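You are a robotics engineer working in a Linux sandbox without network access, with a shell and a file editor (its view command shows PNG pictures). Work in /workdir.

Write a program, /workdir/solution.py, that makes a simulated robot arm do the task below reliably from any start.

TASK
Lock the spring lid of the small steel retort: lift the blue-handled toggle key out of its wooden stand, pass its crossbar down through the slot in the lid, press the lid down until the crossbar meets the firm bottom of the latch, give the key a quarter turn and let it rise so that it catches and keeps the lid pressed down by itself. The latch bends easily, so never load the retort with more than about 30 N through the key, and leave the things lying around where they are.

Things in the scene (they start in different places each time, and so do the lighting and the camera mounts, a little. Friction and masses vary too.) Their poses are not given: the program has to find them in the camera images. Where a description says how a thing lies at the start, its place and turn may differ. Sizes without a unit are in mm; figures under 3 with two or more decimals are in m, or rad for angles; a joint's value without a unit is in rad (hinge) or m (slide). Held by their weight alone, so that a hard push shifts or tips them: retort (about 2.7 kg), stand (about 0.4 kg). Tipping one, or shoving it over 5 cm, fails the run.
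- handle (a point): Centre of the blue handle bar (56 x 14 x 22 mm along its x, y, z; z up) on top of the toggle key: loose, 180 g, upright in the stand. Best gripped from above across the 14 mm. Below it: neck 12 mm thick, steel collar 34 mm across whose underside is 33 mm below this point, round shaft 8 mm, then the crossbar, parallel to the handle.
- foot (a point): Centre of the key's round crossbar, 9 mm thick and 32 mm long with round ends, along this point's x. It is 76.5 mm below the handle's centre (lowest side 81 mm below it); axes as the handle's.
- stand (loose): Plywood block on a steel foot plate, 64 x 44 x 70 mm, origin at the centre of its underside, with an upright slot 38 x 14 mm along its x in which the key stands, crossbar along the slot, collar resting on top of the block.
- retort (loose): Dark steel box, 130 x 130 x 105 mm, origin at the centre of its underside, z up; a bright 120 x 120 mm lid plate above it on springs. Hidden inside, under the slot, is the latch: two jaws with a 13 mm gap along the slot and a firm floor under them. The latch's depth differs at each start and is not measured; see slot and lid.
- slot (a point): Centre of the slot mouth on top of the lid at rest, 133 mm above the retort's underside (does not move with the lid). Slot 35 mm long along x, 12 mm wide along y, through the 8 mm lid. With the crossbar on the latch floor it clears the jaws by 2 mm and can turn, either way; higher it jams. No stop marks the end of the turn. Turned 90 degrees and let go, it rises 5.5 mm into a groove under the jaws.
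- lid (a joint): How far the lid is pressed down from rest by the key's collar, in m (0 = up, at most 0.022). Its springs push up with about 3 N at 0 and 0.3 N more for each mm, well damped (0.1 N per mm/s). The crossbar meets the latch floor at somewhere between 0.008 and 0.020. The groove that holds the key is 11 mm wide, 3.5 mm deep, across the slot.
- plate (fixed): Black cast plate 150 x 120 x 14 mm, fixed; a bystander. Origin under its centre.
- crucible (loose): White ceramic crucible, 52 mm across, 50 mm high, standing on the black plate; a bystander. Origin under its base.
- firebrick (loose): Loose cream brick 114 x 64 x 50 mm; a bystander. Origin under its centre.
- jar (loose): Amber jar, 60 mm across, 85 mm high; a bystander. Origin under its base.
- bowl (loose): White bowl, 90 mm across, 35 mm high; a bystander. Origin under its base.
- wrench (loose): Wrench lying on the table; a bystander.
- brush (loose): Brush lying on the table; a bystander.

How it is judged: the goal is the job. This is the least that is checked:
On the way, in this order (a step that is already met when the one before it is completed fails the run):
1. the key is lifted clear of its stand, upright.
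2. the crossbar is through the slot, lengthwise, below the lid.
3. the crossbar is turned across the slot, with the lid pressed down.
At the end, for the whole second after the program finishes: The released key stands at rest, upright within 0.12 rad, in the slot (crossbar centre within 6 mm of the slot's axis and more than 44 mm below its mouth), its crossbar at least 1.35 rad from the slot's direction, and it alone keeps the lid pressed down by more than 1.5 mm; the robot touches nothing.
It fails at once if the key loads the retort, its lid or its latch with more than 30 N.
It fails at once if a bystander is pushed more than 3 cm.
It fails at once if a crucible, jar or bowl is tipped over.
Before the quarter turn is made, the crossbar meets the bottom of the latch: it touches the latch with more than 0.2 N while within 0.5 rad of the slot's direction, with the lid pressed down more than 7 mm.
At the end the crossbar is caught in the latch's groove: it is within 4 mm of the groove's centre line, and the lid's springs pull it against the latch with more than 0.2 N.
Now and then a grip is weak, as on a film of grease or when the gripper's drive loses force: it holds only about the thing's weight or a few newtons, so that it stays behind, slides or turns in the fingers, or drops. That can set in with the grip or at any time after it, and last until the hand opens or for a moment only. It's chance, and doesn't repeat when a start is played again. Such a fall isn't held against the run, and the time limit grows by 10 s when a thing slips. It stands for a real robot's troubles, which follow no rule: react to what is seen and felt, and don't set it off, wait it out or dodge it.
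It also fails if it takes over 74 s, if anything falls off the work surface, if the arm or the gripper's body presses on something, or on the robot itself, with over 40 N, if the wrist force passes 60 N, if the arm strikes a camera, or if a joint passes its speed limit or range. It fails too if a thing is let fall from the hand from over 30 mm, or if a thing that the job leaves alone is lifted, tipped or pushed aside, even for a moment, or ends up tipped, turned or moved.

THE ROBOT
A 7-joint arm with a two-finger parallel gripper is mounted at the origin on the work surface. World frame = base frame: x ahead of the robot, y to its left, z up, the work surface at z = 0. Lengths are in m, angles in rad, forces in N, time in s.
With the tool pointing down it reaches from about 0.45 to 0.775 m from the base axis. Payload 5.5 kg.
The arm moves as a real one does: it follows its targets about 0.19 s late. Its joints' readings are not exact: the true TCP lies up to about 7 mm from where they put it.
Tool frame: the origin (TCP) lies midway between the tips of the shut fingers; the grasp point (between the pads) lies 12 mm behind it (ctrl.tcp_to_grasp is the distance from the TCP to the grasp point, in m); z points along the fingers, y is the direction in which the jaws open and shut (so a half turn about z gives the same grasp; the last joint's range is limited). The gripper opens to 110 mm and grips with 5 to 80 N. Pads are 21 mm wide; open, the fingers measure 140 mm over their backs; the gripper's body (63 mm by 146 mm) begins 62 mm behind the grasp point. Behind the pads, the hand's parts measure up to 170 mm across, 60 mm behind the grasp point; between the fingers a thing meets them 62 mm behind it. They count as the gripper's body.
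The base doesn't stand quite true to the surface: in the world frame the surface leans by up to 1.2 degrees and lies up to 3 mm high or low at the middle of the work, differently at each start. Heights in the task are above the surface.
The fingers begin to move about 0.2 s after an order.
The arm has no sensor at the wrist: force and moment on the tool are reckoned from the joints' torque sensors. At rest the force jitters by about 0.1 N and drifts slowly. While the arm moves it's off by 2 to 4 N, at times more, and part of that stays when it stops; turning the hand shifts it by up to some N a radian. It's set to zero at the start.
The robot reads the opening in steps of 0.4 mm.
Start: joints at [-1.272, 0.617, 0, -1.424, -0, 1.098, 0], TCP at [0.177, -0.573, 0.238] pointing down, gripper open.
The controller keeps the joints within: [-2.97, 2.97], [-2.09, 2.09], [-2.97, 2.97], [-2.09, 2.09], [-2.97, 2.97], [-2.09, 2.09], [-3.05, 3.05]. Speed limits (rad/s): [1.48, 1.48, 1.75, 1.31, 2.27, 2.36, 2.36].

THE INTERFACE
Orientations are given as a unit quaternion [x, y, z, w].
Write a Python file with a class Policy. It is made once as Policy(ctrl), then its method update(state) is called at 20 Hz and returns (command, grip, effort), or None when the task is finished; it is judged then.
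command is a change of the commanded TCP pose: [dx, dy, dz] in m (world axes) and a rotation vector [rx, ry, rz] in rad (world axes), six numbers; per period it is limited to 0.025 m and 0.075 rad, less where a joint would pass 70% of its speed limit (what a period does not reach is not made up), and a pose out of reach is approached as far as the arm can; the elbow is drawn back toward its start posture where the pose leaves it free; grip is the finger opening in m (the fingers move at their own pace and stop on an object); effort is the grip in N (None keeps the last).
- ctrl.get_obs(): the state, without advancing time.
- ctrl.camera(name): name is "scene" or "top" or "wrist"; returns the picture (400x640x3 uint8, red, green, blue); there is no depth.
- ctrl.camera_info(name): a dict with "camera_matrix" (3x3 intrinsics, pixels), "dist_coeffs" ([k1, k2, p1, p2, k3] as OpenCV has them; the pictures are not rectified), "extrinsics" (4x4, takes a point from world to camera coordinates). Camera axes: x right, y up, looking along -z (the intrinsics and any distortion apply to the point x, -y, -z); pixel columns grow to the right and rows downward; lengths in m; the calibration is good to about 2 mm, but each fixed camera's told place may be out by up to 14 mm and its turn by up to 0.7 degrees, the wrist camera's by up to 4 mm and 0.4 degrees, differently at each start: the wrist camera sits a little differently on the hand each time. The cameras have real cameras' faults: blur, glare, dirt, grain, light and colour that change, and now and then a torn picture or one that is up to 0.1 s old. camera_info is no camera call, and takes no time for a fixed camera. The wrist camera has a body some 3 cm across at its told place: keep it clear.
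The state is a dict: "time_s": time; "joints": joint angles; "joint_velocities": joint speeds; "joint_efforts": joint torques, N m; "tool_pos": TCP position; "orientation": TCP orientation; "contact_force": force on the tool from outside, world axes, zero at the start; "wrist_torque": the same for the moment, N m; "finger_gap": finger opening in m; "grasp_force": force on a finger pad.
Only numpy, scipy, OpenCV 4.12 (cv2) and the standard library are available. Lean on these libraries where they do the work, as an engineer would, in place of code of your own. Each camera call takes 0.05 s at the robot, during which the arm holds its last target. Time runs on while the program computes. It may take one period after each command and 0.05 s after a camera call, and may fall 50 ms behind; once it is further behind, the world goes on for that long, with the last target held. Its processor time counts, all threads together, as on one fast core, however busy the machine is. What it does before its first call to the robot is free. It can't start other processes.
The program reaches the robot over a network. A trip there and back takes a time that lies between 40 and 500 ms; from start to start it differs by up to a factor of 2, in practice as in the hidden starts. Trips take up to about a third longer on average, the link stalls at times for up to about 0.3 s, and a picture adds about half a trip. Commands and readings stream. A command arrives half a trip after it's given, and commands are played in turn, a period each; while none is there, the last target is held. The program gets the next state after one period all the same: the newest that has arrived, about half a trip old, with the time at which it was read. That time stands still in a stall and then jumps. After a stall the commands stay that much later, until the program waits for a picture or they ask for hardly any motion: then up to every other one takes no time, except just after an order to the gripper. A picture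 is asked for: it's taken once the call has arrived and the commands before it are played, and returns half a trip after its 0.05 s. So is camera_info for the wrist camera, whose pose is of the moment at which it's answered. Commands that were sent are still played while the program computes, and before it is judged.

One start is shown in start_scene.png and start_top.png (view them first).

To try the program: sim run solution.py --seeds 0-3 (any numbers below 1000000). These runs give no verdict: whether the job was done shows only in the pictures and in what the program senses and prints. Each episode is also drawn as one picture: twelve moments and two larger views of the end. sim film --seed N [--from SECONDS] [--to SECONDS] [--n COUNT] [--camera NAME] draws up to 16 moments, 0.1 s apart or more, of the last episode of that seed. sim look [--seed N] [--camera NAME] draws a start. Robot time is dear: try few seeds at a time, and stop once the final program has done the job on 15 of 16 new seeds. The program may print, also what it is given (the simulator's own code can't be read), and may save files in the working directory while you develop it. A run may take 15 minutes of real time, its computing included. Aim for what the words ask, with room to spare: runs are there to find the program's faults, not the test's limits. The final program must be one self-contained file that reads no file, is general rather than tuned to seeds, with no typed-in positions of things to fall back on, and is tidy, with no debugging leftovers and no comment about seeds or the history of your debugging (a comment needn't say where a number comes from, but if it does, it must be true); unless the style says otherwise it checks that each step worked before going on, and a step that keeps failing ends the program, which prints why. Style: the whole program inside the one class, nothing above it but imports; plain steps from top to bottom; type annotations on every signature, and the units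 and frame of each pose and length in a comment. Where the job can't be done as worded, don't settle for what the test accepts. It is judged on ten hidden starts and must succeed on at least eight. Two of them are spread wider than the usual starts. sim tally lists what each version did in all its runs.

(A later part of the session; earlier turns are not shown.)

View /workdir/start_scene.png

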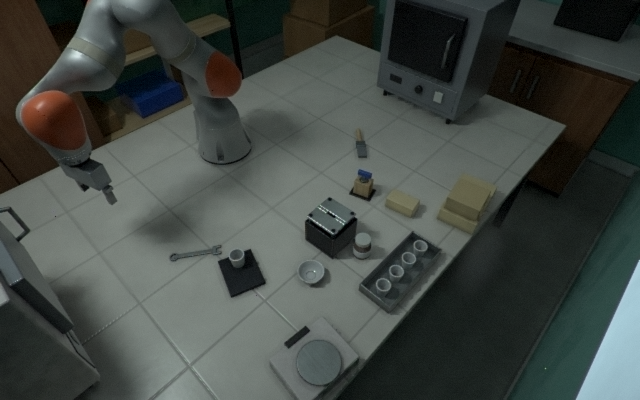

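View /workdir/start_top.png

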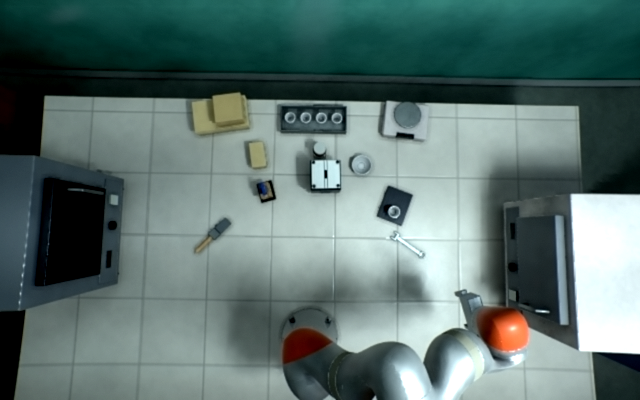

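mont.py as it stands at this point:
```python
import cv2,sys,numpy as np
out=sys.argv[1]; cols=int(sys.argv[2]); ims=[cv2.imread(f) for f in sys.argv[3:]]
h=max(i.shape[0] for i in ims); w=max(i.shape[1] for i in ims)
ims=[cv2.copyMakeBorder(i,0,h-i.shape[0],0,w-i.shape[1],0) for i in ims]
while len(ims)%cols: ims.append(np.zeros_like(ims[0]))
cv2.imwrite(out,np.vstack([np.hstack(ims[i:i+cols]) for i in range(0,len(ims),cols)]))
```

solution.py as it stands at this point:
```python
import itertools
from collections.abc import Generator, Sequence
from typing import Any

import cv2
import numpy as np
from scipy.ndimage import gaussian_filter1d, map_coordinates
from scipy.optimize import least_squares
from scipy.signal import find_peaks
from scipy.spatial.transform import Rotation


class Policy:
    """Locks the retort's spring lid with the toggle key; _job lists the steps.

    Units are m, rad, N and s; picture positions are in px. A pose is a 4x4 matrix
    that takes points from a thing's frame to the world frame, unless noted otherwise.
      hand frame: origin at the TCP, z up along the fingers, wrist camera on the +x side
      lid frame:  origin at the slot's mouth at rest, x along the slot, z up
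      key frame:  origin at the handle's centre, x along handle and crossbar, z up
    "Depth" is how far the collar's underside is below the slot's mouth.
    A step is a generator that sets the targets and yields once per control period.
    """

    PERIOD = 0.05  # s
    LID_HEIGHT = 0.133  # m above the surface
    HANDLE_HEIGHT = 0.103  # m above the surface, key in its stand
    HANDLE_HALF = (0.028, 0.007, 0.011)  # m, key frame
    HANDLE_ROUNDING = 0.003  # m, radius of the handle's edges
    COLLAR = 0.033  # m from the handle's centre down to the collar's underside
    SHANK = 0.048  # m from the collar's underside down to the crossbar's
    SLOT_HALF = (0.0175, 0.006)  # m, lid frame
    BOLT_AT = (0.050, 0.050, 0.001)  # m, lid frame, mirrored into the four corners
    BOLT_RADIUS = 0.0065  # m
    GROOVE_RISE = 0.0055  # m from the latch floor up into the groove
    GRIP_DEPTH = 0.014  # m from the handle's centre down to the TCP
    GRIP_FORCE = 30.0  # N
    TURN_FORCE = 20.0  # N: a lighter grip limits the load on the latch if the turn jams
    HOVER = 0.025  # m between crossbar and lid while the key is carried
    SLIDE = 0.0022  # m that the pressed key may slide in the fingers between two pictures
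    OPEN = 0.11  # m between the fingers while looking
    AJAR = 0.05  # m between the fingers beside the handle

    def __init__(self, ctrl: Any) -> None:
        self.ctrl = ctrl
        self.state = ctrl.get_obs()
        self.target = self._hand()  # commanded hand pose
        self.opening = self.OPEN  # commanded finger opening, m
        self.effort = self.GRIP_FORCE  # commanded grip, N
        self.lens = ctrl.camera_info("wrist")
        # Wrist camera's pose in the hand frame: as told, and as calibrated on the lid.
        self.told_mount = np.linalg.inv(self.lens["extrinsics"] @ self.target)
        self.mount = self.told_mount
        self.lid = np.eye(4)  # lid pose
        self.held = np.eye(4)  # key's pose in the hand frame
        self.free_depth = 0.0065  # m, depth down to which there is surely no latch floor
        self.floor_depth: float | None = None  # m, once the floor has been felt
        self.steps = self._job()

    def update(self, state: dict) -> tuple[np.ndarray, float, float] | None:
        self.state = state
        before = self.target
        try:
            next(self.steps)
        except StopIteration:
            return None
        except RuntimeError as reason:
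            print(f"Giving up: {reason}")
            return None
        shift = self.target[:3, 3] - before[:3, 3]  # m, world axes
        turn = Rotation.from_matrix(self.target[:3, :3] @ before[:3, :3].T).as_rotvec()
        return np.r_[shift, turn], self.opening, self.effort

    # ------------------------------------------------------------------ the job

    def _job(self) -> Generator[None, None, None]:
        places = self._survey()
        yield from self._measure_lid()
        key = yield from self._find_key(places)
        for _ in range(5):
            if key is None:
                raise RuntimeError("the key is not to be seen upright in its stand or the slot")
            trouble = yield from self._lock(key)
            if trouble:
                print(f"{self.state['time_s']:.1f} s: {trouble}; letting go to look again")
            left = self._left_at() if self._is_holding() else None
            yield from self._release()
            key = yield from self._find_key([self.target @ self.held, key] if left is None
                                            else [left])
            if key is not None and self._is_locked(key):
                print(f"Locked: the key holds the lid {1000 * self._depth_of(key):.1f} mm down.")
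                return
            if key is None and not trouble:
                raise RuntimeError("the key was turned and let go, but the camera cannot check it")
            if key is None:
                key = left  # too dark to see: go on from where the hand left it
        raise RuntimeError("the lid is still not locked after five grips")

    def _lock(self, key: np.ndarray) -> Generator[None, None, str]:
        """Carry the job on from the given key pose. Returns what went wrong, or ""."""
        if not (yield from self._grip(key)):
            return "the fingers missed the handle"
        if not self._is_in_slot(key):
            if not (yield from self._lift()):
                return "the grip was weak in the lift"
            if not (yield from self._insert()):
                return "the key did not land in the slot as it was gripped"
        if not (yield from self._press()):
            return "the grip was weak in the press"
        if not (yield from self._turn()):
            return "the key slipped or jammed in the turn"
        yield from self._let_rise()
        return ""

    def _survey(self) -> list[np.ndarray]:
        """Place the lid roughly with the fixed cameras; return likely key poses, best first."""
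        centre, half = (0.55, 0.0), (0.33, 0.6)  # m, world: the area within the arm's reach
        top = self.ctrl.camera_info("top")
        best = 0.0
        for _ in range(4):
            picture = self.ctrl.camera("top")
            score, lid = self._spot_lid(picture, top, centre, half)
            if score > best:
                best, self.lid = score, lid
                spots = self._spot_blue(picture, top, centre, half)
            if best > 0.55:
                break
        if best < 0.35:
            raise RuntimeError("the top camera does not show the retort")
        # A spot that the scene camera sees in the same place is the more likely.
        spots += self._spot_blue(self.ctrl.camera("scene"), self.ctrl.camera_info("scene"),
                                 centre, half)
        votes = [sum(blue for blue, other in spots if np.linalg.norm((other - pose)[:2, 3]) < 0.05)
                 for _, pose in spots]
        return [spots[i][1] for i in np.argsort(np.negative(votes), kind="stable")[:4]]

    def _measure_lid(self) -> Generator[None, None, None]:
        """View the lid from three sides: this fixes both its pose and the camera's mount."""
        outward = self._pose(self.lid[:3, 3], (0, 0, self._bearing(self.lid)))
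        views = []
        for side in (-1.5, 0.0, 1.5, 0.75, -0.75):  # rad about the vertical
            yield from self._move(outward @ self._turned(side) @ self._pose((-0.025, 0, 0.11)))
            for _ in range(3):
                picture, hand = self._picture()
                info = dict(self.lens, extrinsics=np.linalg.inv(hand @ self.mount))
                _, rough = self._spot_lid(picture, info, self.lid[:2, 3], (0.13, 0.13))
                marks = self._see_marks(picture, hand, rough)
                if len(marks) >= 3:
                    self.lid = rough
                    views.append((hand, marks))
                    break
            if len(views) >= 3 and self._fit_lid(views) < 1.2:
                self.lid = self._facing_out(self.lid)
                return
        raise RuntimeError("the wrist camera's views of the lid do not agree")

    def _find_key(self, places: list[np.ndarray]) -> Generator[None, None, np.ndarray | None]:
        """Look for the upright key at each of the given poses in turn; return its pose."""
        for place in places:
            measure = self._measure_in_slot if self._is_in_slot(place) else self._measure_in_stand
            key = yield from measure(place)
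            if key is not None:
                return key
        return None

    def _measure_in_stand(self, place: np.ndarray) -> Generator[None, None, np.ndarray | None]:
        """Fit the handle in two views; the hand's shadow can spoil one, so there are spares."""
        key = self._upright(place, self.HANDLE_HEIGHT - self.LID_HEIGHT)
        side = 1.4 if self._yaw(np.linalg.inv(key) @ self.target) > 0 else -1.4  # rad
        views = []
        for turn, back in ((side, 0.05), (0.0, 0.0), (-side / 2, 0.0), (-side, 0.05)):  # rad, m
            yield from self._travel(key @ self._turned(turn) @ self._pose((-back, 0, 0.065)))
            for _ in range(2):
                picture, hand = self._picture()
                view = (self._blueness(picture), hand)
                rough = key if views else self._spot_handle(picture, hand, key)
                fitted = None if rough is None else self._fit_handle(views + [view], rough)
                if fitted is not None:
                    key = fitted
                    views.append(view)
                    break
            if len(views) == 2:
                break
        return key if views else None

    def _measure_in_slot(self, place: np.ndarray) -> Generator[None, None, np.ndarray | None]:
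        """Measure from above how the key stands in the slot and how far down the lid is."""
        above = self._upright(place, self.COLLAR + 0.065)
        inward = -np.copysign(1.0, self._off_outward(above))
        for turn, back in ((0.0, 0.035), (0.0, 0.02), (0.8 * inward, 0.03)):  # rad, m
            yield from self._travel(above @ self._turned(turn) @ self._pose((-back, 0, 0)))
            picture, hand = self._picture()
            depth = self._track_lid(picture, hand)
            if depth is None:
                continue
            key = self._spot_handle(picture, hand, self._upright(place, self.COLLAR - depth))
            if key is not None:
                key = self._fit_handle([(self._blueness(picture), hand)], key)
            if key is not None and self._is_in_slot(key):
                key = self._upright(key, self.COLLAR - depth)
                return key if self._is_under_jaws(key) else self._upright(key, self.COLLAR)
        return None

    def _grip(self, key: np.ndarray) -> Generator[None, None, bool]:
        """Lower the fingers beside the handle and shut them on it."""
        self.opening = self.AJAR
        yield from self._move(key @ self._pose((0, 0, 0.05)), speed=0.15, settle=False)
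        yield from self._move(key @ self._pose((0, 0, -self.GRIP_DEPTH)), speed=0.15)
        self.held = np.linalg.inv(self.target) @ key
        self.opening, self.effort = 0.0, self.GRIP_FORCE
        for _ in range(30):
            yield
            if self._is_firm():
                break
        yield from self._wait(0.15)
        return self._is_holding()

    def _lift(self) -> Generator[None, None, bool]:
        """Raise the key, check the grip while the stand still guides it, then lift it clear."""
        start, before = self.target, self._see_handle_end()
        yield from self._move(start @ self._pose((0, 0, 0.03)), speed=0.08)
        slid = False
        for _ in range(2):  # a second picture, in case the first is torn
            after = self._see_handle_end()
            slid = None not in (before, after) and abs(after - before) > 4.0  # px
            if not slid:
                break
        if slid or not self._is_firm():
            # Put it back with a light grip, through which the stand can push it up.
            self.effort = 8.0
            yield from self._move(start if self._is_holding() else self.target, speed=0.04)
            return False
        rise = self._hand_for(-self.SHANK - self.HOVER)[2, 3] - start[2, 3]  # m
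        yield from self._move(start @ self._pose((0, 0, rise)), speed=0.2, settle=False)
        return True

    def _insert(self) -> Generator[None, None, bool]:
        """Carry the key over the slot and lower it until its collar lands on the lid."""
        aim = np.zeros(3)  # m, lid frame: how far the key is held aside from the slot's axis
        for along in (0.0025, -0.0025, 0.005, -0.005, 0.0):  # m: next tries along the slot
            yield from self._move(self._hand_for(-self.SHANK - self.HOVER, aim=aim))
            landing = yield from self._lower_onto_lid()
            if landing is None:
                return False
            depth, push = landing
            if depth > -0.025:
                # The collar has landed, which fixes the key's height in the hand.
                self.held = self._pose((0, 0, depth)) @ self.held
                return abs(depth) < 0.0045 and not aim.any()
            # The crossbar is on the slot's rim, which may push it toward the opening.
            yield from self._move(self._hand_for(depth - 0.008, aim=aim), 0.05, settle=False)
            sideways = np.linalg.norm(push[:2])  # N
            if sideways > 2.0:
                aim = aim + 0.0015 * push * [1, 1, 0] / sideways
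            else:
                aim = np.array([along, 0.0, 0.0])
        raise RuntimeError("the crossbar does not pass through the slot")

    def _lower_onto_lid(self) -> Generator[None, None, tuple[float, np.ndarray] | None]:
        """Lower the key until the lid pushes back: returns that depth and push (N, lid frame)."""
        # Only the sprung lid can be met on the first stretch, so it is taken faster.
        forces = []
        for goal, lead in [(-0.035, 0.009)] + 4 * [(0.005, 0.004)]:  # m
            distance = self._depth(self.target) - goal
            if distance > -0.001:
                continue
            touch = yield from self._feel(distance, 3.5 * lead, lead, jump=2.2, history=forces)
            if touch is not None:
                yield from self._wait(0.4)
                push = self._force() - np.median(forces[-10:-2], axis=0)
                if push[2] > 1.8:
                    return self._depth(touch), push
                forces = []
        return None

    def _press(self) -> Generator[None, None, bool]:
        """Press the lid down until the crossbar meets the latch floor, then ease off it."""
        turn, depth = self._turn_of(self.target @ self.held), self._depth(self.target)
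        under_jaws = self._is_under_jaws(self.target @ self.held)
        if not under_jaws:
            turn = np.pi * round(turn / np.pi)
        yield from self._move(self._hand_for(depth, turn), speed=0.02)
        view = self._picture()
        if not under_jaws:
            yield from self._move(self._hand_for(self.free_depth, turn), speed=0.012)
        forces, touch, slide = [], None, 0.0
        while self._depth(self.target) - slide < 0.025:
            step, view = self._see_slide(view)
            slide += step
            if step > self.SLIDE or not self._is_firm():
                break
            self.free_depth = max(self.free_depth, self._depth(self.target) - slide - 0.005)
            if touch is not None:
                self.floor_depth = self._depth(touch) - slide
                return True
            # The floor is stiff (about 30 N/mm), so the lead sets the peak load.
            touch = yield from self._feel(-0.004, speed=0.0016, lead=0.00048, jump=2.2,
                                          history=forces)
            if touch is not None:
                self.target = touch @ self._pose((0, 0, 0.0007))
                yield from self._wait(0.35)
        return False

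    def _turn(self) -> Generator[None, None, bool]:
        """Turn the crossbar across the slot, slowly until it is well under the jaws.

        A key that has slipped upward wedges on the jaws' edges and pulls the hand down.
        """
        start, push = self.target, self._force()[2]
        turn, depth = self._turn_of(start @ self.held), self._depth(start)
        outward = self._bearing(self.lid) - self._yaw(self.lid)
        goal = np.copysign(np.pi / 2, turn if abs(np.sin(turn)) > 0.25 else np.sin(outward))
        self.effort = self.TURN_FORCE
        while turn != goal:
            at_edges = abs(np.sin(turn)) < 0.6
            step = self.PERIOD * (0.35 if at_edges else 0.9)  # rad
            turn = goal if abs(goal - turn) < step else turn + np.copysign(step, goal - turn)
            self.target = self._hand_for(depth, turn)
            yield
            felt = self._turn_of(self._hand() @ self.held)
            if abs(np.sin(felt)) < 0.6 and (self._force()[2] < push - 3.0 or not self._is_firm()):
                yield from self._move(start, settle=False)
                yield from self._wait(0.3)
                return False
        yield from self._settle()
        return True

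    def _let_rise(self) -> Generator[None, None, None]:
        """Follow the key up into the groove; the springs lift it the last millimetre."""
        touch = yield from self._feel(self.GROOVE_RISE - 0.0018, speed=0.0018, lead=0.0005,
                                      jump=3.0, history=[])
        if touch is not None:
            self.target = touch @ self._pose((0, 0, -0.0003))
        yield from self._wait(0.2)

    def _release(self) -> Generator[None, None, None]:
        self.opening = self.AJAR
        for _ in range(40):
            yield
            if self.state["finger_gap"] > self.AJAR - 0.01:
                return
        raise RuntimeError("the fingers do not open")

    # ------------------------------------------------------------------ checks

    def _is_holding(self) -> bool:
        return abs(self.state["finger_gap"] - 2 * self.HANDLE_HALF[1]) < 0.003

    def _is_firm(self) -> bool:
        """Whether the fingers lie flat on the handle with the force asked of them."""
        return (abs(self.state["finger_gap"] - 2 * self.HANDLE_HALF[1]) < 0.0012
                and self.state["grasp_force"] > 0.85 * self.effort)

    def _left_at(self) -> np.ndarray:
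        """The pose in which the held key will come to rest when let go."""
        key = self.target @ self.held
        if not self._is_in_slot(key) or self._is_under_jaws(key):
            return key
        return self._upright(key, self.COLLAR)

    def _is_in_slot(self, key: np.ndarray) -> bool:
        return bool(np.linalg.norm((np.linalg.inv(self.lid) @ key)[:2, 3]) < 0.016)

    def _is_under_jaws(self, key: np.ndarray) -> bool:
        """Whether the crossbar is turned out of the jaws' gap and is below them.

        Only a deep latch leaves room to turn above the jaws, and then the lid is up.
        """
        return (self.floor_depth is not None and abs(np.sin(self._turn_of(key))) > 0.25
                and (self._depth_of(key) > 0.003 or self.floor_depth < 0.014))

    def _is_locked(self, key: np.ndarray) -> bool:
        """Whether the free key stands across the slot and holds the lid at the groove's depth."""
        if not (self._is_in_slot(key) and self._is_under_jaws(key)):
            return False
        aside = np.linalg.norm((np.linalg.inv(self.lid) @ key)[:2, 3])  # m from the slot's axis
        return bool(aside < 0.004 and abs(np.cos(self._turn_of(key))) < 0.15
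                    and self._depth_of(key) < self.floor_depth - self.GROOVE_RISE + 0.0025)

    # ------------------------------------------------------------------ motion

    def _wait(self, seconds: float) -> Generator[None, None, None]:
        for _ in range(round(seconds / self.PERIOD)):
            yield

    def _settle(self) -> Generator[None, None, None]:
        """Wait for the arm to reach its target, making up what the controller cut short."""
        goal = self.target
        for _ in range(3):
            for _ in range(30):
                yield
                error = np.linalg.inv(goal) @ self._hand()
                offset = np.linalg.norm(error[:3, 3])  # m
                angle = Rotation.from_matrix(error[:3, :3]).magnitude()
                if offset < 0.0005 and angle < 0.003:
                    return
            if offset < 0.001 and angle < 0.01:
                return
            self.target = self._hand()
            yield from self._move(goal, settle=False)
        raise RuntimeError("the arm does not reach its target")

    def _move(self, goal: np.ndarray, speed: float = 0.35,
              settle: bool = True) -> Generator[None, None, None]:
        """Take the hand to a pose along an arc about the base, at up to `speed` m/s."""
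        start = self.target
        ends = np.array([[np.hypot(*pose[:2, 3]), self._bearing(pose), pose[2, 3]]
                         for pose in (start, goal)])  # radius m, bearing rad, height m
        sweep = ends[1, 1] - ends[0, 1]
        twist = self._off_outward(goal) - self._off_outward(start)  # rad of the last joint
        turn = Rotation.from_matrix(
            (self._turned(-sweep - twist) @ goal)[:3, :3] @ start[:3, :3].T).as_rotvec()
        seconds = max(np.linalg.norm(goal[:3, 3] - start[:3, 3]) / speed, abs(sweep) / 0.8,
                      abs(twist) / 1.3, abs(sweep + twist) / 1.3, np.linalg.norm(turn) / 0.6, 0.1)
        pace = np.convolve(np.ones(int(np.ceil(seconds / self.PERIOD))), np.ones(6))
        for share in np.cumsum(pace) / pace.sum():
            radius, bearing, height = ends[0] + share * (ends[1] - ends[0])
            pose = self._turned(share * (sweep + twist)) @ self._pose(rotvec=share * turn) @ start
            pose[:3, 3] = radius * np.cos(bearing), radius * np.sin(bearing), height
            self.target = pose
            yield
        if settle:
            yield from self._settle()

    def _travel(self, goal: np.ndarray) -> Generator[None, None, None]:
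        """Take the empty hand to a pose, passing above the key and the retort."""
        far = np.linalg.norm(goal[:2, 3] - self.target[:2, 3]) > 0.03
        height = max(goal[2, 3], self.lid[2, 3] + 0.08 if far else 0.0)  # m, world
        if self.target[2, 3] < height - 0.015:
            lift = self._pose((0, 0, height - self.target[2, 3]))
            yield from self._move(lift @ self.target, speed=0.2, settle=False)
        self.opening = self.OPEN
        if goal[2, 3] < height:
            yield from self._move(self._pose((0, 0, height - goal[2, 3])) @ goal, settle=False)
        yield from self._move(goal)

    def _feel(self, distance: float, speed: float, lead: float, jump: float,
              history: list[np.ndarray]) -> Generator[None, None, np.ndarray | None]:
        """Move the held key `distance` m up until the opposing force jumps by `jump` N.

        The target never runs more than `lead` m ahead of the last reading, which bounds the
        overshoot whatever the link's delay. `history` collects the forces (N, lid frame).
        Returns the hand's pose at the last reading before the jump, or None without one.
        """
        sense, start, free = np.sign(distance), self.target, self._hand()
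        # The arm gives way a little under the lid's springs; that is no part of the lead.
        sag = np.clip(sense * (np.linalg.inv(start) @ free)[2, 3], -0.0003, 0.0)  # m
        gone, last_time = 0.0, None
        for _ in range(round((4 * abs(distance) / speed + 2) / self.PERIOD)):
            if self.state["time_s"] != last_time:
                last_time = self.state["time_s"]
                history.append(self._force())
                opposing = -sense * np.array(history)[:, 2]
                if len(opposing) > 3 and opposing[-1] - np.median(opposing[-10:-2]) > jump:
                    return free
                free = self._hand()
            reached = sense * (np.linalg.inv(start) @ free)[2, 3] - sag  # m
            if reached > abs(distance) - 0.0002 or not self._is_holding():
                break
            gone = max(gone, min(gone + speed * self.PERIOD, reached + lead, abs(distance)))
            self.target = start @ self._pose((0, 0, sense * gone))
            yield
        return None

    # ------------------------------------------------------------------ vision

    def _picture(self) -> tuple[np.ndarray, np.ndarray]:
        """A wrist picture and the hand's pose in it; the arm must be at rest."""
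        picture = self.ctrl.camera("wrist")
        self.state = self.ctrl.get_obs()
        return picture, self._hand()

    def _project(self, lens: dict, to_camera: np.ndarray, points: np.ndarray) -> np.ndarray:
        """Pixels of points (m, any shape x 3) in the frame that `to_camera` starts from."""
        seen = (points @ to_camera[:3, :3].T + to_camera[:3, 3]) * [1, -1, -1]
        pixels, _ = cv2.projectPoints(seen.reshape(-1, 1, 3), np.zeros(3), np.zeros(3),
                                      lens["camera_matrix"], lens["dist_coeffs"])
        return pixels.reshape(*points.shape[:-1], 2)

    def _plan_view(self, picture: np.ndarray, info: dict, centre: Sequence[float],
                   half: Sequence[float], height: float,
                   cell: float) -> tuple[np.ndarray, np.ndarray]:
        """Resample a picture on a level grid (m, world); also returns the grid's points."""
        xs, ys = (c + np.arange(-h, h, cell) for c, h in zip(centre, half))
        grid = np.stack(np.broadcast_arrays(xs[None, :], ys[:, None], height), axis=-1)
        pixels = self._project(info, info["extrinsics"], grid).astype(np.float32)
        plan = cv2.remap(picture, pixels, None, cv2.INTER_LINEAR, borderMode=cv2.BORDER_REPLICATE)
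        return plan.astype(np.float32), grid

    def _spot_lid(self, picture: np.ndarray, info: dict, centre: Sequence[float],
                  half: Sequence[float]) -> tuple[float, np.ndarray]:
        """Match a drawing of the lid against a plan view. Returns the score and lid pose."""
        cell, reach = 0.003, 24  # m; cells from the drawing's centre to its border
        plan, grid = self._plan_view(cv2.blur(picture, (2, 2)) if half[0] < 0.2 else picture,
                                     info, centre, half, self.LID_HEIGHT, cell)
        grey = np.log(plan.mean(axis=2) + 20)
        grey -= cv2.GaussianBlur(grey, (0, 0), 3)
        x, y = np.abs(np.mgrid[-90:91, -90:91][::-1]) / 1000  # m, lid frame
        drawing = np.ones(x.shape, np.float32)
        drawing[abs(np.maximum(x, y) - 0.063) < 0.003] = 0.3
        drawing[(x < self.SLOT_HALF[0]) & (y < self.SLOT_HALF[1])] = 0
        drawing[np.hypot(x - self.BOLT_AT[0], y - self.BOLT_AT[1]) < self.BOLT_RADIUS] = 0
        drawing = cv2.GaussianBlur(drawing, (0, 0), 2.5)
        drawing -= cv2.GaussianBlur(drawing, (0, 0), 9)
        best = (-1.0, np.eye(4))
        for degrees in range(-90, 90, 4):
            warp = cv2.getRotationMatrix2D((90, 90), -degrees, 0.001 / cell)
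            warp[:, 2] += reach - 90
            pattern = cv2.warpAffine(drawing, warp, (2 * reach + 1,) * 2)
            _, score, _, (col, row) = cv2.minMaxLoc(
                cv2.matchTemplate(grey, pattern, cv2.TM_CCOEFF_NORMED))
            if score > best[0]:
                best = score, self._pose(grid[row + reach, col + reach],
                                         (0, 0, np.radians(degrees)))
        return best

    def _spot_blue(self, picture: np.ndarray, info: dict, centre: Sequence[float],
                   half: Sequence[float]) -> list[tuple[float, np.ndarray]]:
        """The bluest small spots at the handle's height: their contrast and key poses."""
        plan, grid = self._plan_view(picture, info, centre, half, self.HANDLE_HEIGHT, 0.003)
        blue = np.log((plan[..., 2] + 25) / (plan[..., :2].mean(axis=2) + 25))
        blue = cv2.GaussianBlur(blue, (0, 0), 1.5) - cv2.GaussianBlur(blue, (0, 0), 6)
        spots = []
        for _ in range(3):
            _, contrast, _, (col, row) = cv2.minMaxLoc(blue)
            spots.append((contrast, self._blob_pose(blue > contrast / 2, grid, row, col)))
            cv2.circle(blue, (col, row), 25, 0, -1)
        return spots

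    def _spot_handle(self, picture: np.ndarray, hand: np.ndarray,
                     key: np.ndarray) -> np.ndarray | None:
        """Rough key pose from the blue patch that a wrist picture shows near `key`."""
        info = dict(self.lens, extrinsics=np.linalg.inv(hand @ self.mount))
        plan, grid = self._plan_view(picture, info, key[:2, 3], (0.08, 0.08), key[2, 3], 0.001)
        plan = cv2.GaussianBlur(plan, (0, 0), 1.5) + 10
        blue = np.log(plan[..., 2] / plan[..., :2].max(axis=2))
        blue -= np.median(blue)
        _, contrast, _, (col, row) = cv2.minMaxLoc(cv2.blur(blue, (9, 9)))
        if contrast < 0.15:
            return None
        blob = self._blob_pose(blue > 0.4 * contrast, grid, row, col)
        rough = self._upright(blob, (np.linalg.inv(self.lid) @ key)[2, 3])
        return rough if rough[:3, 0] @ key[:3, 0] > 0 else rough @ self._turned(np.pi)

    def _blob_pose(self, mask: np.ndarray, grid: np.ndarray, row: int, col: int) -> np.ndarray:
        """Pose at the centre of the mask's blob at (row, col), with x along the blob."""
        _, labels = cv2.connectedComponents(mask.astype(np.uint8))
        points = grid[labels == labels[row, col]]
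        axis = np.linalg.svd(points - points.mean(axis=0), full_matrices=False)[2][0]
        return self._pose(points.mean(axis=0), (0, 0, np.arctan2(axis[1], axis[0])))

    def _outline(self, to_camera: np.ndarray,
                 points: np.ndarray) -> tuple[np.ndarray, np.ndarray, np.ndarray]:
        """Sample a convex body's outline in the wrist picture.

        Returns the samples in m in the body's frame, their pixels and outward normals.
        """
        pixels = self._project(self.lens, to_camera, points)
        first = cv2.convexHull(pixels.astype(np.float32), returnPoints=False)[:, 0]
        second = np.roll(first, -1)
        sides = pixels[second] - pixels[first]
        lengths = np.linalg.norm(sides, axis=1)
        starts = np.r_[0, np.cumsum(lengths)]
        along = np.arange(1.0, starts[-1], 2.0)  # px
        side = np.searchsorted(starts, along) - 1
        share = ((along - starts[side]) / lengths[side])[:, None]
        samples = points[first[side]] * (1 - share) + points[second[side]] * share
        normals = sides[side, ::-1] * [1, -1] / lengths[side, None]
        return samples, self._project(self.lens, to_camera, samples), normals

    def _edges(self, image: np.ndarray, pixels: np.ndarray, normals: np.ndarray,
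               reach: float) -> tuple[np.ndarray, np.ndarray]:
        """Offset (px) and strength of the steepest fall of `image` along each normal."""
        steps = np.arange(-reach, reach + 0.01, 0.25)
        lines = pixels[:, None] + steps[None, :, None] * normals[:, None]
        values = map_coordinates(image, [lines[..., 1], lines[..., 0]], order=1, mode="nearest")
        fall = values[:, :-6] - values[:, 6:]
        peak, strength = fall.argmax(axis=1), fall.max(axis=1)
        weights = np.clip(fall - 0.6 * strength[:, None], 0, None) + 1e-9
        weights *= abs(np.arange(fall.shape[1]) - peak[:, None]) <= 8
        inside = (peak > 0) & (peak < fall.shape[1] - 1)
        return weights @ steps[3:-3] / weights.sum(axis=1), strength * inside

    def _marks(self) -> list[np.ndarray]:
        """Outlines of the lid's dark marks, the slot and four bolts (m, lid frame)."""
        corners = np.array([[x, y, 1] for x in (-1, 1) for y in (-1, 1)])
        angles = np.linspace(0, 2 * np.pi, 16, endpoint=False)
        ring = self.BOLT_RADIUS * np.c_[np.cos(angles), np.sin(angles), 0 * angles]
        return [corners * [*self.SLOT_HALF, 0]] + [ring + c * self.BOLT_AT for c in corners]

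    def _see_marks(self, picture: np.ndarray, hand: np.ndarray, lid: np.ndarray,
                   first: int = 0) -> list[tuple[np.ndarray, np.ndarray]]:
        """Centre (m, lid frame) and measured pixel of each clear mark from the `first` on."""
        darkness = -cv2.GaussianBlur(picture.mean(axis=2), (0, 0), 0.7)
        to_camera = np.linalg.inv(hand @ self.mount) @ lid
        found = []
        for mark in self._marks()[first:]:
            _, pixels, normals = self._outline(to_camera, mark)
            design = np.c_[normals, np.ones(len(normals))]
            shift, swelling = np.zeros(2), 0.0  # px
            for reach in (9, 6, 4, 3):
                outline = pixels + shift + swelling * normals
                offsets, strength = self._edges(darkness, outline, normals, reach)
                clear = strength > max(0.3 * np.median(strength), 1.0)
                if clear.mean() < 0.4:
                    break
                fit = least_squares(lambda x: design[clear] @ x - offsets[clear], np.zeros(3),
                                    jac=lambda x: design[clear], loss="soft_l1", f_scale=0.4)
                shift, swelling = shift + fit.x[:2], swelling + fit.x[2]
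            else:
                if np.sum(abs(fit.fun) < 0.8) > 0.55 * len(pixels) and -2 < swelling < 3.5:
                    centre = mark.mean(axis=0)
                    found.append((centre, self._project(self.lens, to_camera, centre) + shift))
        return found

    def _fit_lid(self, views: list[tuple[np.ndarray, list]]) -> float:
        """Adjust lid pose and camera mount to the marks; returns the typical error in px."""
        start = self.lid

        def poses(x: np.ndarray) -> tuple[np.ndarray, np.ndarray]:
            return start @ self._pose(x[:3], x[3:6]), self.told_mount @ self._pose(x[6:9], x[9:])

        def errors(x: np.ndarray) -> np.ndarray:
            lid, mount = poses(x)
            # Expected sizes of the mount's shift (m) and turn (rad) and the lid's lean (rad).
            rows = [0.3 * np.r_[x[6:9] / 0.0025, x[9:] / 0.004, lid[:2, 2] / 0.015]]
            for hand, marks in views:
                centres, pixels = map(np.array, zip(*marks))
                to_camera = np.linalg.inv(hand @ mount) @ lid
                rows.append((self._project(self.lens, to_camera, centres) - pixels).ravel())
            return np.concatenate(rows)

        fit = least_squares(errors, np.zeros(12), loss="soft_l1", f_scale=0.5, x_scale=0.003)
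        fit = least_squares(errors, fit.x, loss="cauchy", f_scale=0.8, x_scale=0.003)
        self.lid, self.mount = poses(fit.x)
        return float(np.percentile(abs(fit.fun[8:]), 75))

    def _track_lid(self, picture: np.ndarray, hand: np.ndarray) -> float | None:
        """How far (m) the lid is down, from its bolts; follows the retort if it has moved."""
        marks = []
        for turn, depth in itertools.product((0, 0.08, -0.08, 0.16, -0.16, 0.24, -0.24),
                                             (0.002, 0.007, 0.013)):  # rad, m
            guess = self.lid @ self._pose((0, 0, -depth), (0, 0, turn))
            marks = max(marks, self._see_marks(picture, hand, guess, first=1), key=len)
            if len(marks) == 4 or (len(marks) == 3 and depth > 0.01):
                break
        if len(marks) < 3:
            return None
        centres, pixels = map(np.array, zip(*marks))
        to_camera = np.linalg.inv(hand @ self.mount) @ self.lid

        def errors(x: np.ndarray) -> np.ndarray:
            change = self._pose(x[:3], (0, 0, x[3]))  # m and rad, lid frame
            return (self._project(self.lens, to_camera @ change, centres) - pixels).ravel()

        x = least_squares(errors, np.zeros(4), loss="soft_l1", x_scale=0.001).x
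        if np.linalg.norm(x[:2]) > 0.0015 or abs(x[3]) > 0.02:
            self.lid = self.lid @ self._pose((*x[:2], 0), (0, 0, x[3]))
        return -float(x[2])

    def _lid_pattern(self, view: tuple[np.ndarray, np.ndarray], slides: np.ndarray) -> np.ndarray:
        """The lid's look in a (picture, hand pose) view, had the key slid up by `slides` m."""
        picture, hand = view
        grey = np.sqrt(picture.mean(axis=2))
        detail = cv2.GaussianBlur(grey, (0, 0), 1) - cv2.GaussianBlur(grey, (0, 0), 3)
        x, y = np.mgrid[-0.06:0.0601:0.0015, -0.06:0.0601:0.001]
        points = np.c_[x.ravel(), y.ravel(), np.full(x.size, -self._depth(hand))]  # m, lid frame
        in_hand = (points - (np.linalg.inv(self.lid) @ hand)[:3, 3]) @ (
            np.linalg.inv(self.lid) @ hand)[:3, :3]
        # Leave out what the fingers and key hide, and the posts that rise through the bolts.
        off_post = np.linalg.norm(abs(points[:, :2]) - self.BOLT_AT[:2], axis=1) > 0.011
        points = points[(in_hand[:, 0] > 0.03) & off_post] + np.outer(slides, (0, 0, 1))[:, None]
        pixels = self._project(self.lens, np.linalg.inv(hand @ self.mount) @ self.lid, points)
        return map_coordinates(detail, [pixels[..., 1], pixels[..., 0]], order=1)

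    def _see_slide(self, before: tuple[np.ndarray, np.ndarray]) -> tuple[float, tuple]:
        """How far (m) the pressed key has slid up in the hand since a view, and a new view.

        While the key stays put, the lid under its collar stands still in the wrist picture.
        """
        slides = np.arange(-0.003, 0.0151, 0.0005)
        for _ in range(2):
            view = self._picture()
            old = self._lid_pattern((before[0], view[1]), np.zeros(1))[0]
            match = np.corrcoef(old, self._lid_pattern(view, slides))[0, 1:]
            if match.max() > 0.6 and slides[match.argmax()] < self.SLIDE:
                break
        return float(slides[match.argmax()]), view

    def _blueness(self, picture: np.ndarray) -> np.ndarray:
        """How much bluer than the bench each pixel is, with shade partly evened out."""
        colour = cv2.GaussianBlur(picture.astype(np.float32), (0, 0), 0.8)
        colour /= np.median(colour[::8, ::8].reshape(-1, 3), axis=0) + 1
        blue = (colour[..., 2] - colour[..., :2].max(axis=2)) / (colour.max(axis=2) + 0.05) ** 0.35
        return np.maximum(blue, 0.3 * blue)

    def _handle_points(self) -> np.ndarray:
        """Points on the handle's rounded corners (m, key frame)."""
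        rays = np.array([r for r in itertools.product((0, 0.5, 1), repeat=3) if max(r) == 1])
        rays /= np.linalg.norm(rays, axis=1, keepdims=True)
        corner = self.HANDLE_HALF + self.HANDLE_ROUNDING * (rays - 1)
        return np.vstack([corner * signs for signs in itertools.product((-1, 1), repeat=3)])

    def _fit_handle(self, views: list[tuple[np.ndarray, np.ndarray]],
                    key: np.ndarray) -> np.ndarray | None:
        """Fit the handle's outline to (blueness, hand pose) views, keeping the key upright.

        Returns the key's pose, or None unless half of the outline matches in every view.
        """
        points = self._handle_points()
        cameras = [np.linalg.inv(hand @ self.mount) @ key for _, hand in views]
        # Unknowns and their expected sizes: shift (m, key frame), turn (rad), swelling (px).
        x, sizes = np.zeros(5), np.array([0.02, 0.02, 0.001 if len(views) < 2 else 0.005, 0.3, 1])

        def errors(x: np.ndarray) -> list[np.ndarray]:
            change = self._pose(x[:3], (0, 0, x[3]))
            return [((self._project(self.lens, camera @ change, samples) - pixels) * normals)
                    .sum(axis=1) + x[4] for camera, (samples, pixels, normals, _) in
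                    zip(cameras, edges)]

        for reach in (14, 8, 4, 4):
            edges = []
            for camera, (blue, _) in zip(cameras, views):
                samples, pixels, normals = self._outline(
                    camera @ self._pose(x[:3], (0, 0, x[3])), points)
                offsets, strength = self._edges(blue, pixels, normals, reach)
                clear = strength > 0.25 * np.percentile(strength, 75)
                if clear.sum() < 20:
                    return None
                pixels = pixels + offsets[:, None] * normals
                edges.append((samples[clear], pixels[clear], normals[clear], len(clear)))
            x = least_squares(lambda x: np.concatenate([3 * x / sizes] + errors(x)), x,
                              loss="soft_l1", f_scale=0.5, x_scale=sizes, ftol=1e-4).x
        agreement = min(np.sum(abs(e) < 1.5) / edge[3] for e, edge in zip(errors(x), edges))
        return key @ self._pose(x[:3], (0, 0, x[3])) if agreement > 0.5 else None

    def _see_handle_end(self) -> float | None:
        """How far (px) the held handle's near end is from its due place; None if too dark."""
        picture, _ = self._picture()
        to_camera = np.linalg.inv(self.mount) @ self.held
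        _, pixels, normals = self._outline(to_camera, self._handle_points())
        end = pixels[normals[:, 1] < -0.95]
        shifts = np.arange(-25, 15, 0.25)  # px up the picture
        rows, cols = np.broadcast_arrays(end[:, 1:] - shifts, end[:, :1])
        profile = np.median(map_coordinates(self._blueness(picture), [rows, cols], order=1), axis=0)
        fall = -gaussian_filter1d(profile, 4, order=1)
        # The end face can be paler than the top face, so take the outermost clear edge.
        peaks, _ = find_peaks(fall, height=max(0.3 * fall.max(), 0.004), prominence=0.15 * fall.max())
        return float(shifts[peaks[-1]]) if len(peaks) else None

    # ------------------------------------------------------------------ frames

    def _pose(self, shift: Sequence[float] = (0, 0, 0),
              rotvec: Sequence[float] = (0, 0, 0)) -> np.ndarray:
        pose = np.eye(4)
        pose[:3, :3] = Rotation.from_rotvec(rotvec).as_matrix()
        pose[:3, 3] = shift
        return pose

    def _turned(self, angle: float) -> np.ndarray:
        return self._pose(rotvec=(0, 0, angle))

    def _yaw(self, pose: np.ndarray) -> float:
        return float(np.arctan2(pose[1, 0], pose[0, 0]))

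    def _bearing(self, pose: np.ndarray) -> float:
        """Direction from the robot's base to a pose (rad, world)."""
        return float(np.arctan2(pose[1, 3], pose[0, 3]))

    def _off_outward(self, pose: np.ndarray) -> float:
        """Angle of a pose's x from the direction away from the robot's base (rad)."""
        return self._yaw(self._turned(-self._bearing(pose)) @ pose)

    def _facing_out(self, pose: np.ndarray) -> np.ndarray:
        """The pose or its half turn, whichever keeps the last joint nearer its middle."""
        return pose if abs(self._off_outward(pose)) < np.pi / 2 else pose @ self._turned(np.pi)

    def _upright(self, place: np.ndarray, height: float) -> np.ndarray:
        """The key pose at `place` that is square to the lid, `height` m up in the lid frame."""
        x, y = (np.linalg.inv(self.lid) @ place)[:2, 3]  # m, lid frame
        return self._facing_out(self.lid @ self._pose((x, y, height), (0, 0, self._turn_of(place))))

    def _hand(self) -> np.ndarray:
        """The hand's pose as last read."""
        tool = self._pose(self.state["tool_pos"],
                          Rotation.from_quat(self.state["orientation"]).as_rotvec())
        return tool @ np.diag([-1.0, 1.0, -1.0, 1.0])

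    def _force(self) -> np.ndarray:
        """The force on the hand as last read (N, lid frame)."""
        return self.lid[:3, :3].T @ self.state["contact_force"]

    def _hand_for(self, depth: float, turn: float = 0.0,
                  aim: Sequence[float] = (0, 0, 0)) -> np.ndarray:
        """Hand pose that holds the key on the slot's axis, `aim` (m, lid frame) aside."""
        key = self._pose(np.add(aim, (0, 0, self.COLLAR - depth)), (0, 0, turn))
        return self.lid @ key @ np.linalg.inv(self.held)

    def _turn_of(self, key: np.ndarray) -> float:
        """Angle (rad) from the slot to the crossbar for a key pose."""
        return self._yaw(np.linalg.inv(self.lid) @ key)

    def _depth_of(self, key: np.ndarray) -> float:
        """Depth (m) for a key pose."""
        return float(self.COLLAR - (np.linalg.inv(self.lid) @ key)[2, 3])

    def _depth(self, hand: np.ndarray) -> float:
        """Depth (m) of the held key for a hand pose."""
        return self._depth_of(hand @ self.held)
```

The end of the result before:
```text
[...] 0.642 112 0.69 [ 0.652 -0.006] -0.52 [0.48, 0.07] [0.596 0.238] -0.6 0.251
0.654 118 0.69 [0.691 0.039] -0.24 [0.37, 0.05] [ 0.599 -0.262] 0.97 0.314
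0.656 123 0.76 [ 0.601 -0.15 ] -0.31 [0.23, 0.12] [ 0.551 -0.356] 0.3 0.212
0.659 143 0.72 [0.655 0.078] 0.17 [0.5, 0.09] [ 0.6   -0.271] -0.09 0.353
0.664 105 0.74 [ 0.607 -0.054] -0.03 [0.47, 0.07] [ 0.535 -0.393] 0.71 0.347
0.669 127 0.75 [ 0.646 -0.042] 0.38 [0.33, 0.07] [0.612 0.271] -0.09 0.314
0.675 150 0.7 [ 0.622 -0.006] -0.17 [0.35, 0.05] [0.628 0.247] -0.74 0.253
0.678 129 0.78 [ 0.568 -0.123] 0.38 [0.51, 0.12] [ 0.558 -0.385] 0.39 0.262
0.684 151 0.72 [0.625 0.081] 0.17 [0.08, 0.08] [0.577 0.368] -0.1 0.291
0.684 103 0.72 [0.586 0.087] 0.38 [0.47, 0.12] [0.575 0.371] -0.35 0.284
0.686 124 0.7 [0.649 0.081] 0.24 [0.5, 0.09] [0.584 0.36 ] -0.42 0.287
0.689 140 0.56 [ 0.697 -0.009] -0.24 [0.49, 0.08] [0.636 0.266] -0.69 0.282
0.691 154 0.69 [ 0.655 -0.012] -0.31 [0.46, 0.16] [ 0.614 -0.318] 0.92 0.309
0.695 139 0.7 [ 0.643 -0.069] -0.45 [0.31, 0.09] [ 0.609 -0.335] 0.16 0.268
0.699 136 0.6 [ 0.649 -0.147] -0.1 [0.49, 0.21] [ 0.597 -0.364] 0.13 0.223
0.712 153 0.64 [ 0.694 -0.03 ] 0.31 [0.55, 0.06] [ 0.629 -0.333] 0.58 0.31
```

```bash
cd /workdir; sim look --seed 151 --camera scene | awk '{print $2}' > l; python3 mont.py m.png 2 $(sed -n '52p;24p;33p' looks.txt) $(cat l)
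```

View /workdir/m.png

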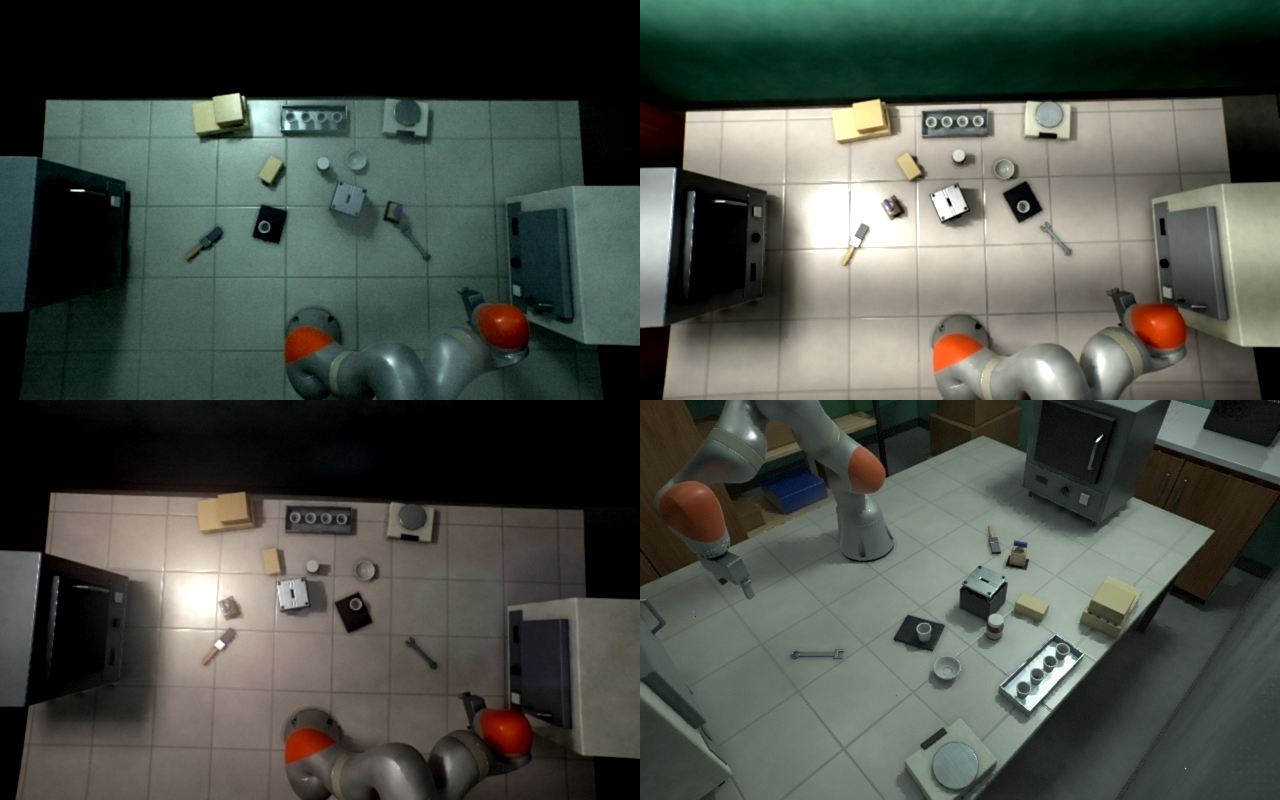

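```bash
cd /workdir; python3 - <<'E'
s=open('solution.py').read()
def rep(a,b):
    global s
    assert s.count(a)==1,a
    s=s.replace(a,b)
def between(a,b,new):
    global s
    i=s.index(a);j=s.index(b,i);s=s[:i]+new+s[j:]
between("    def _settle(","    def _feel(",'''    def _move(self, goal: np.ndarray, speed: float = 0.35) -> Generator[None, None, None]:
        """Lead the hand's target to a pose along an arc about the base, at up to `speed` m/s."""
        start = self.target
        ends = np.array([[np.hypot(*pose[:2, 3]), self._bearing(pose), pose[2, 3]]
                         for pose in (start, goal)])  # radius m, bearing rad, height m
        sweep = ends[1, 1] - ends[0, 1]  # rad of the first joint
        twist = self._off_outward(goal) - self._off_outward(start)  # rad of the last joint
        tilt = Rotation.from_matrix(
            (self._turned(-sweep - twist) @ goal)[:3, :3] @ start[:3, :3].T).as_rotvec()
        seconds = max(np.linalg.norm(goal[:3, 3] - start[:3, 3]) / speed, abs(sweep) / 0.8,
                      abs(twist) / 1.3, abs(sweep + twist) / 1.3, np.linalg.norm(tilt) / 0.6, 0.1)
        pace = np.convolve(np.ones(int(np.ceil(seconds / self.PERIOD))), np.ones(6))
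        for share in np.cumsum(pace) / pace.sum():
            radius, bearing, height = ends[0] + share * (ends[1] - ends[0])
            pose = self._turned(share * (sweep + twist)) @ self._pose(rotvec=share * tilt) @ start
            pose[:3, 3] = radius * np.cos(bearing), radius * np.sin(bearing), height
            self.target = pose
            yield

    def _arrive(self) -> Generator[None, None, bool]:
        """Wait for the arm to catch up with its target; returns whether it did."""
        for _ in range(round(1.5 / self.PERIOD)):
            yield
            error = np.linalg.inv(self.target) @ self._hand()  # target's frame
            if (np.linalg.norm(error[:3, 3]) < 0.0005
                    and Rotation.from_matrix(error[:3, :3]).magnitude() < 0.003):
                return True
        return False

    def _reach(self, goal: np.ndarray) -> Generator[None, None, None]:
        """Take the hand to a pose in free space, making up what the controller cuts short."""
        for _ in range(3):
            yield from self._move(goal)
            if (yield from self._arrive()):
                return
            self.target = self.sent = self._hand()
        raise RuntimeError("the arm does not reach its target")

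    def _look_from(self, pose: np.ndarray) -> Generator[None, None, None]:
        """Take the empty hand as near a pose as it reaches, passing above key and retort."""
        goal, radius = pose.copy(), np.hypot(*pose[:2, 3])
        goal[:2, 3] *= np.clip(radius, *self.REACH) / radius
        far = np.linalg.norm(goal[:2, 3] - self.target[:2, 3]) > 0.08
        height = max(goal[2, 3], self.lid[2, 3] + 0.08 if far else 0.0)  # m, world
        if self.target[2, 3] < height - 0.015:
            lift = self._pose((0, 0, height - self.target[2, 3]))
            yield from self._move(lift @ self.target, speed=0.2)
        self.opening = self.OPEN
        if goal[2, 3] < height:
            yield from self._move(self._pose((0, 0, height - goal[2, 3])) @ goal)
        yield from self._reach(goal)

''')
s=s.replace(", settle=False","").replace("self._travel(","self._look_from(")
rep("yield from self._move(outward @ self._turned(side) @ self._pose((-0.025, 0, 0.11)))","yield from self._look_from(outward @ self._turned(side) @ self._pose((-0.025, 0, 0.11)))")
rep('''-self.GRIP_DEPTH)), speed=0.15)
''','''-self.GRIP_DEPTH)), speed=0.15)
        yield from self._arrive()
''')
rep("self.held = np.linalg.inv(self.target) @ key","self.held = np.linalg.inv(self._hand()) @ key")
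rep('''(0, 0, 0.03)), speed=0.08)
''','''(0, 0, 0.03)), speed=0.08)
        yield from self._arrive()
''')
rep('''            yield from self._move(start if self._is_holding() else self.target, speed=0.04)
''','''            if self._is_holding():
                yield from self._move(start, speed=0.04)
                yield from self._arrive()
''')
rep("yield from self._move(self._hand_for(-self.SHANK - self.HOVER, aim=aim))","yield from self._reach(self._hand_for(-self.SHANK - self.HOVER, aim=aim))")
rep("aim=aim), 0.05)","aim=aim), speed=0.05)")
rep('''turn), speed=0.02)
''','''turn), speed=0.02)
        yield from self._arrive()
''')
rep('''turn), speed=0.012)
''','''turn), speed=0.012)
            yield from self._arrive()
''')
rep("        yield from self._settle()\n","        yield from self._arrive()\n")
rep("        self.effort = self.TURN_FORCE\n","")
rep("    GRIP_FORCE = 30.0  # N\n    TURN_FORCE = 20.0  # N: a lighter grip limits the load on the latch if the turn jams\n","    GRIP_FORCE = 25.0  # N\n    REACH = (0.425, 0.76)  # m from the base's axis at which the hand looks down\n")
rep('''  # commanded hand pose
''','''  # hand pose that the steps ask for
        self.sent = self.target  # hand pose that the commands so far add up to
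''')
rep("        before = self.target\n        try","        try")
rep('''        shift = self.target[:3, 3] - before[:3, 3]  # m, world axes
        turn = Rotation.from_matrix(self.target[:3, :3] @ before[:3, :3].T).as_rotvec()
''','''        shift = self.target[:3, 3] - self.sent[:3, 3]  # m, world axes
        turn = Rotation.from_matrix(self.target[:3, :3] @ self.sent[:3, :3].T).as_rotvec()
        self.sent = self.target
''')
between("        peaks, _ = find_peaks","    # ------------------------------------------------------------------ frames",'''        peaks, _ = find_peaks(fall, height=0.3 * fall.max(), prominence=0.15 * fall.max())
        peaks = [peak for peak in peaks if profile[:peak].max() > 0.08 and fall[peak] > 0.003]
        return float(shifts[peaks[-1]]) if peaks else None

''')
open('solution.py','w').write(s)
E
cat > inj.py <<'E'
W=Policy
class Policy(W):
    """Development only: wrong beliefs are injected to exercise the recovery branches."""
    def __init__(s,c):
        super().__init__(c);s.n={}
    def once(s,k):
        s.n[k]=s.n.get(k,0)+1;return s.n[k]==1
    def _see_handle_end(s):
        r=super()._see_handle_end();s.once('e')
        return (r or 0)+8 if 'putback' in MODE and s.n['e'] in(2,3) else (r or 0) if s.n['e']==1 else r
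    def _insert(s):
        if s.once('i'): s.held=s.held@s._pose(OFF)
        return (yield from super()._insert())
    def _turn(s):
        if 'partial' in MODE and s.once('t'):
            yield from s._move(s._hand_for(s._depth(s.target),.9));yield from s._arrive();return False
        return (yield from super()._turn())
E
mk(){ (cat solution.py wrap.py; echo "MODE='$1';OFF=$2"; cat inj.py) > dev2.py; }
mk putback "(0,0,0)"; sim run dev2.py --seeds 11; mk partial "(0,0.003,0)"; sim run dev2.py --seeds 14;  mk none "(-0.004,0,0)"; sim run dev2.py --seeds 151
```

```text
seed 11: ran (63.09 s, 0.44 s of it while the program computed)
  peaks (forces smoothed over 0.04 s; joint_speed as a share of its limit): {'wrist_N': 16.4, 'joint_speed': 0.54}
  printed:
    18.4 s: the grip was weak in the lift; letting go to look again
    29.4 s: the grip was weak in the lift; letting go to look again
    Locked: the key holds the lid 3.5 mm down.
    d/r_17992238441.pkl 
     measure_lid@0.1 [5, 5, 5] e=0.79 lid=[425.2  -66.46 126.31] n=[-7.99  2.56] m=[ 1.14  1.18 -0.01] 
     measure_in_stand@8.1 key=[-188.27  245.05  -30.01]/0.020 key=[-188.24  245.23  -29.96]/0.026 
     grip@12.9 
     lift@15.1 sh=0.5 sh=0.8 sh=0.8 
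     release@18.4 
     measure_in_stand@18.9 key=[-188.18  244.91  -30.01]/0.024 key=[-188.12  245.21  -29.56]/0.028 
     grip@24.0 
     lift@26.2 sh=0.5 sh=5.0 sh=5.0 
     release@29.4 
     measure_in_stand@29.9 key=[-187.77  245.79  -31.07]/0.035 key=[-187.57  245.33  -28.72]/0.034 
     grip@35.0 
     lift@37.2 sh=0.0 sh=0.0 
     insert@39.5 feel=None feel=-2.4 
     press@47.6 slide=0.5 feel=9.6 slide=0.0 
     turn@52.7 
     let_rise@56.4 feel=None 
     release@59.3 
     measure_in_slot@59.8 liddepth=3.5 key=[-0.09 -2.05 25.61]/1.551
seed 11 drawn, picture: /workdir/pics/film_22_11.png
1 run
seed 14: ran (77.0 s, 0.71 s of it while the program computed)
  peaks (forces smoothed over 0.04 s; joint_speed as a share of its limit): {'wrist_N': 9.6, 'joint_speed': 0.52}
  printed:
    32.8 s: the key slipped or jammed in the turn; letting go to look again
    59.1 s: the grip was weak in the press; letting go to look again
    Locked: the key holds the lid 6.5 mm down.
    d/r_17992239209.pkl 
     measure_lid@0.1 [5, 5, 5] e=0.51 lid=[669.64  48.65 132.48] n=[22.01 19.08] m=[ 0.62  1.51 -0.  ] 
     measure_in_stand@8.1 key=[ 36.72 301.98 -28.46]/-0.095 key=[ 36.96 301.82 -30.29]/-0.104 
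     grip@12.7 
     lift@14.8 sh=1.0 sh=1.0 
     insert@17.3 feel=None feel=1.2 
     press@24.7 slide=0.0 feel=None slide=0.5 feel=11.3 slide=0.0 
     release@32.8 
     measure_in_slot@33.3 liddepth=8.7 key=[ 1.73 -0.96 24.  ]/0.888 
     grip@35.4 
     press@37.8 slide=0.5 feel=9.2 slide=0.0 
     turn@39.7 
     let_rise@41.0 feel=6.5 
     release@42.7 
     measure_in_slot@43.1 liddepth=6.6 key=[-1.38  2.   24.43]/-1.568 
     grip@47.5 
     press@49.8 slide=0.0 feel=None slide=0.0 feel=None slide=2.5 
     release@59.1 
     measure_in_slot@59.5 liddepth=6.1 key=[-1.41 -0.24 26.42]/-1.566 
     grip@61.3 
     press@63.7 slide=0.0 feel=None slide=0.5 feel=11.6 slide=0.0 
     turn@70.7 
     let_rise@71.0 feel=None 
     release@73.3 
     measure_in_slot@73.8 liddepth=6.5 key=[-1.03 -0.03 26.14]/-1.567
seed 14 drawn, picture: /workdir/pics/film_23_14.png
1 run
seed 151: ran (52.3 s, 0.56 s of it while the program computed)
  peaks (forces smoothed over 0.04 s; joint_speed as a share of its limit): {'wrist_N': 11.71, 'joint_speed': 0.52}
  printed:
    31.3 s: the key did not land in the slot as it was gripped; letting go to look again
    Locked: the key holds the lid 5.0 mm down.
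    d/r_17992239672.pkl 
     measure_lid@0.1 [5, 5, 5] e=0.39 lid=[611.31 103.29 129.55] n=[-4.7  13.84] m=[ 0.02 -2.68 -0.  ] 
     measure_in_stand@8.5 key=[ -1.89 297.62 -29.72]/0.311 key=[ -2.01 297.59 -29.49]/0.297 
     grip@12.8 
     lift@15.3 sh=0.5 sh=1.5 
     insert@17.7 feel=-47.0 feel=-48.1 feel=None feel=0.6 
     release@31.3 
     measure_in_slot@31.8 liddepth=-0.8 key=[-0.25 -0.45 25.46]/0.000 
     grip@33.5 
     press@35.8 slide=0.0 feel=None slide=0.0 feel=10.4 slide=0.0 
     turn@41.8 
     let_rise@46.3 feel=None 
     release@48.7 
     measure_in_slot@49.1 liddepth=5.0 key=[-0.82 -1.7  27.73]/-1.580
seed 151 drawn, picture: /workdir/pics/film_24_151.png
1 run
```

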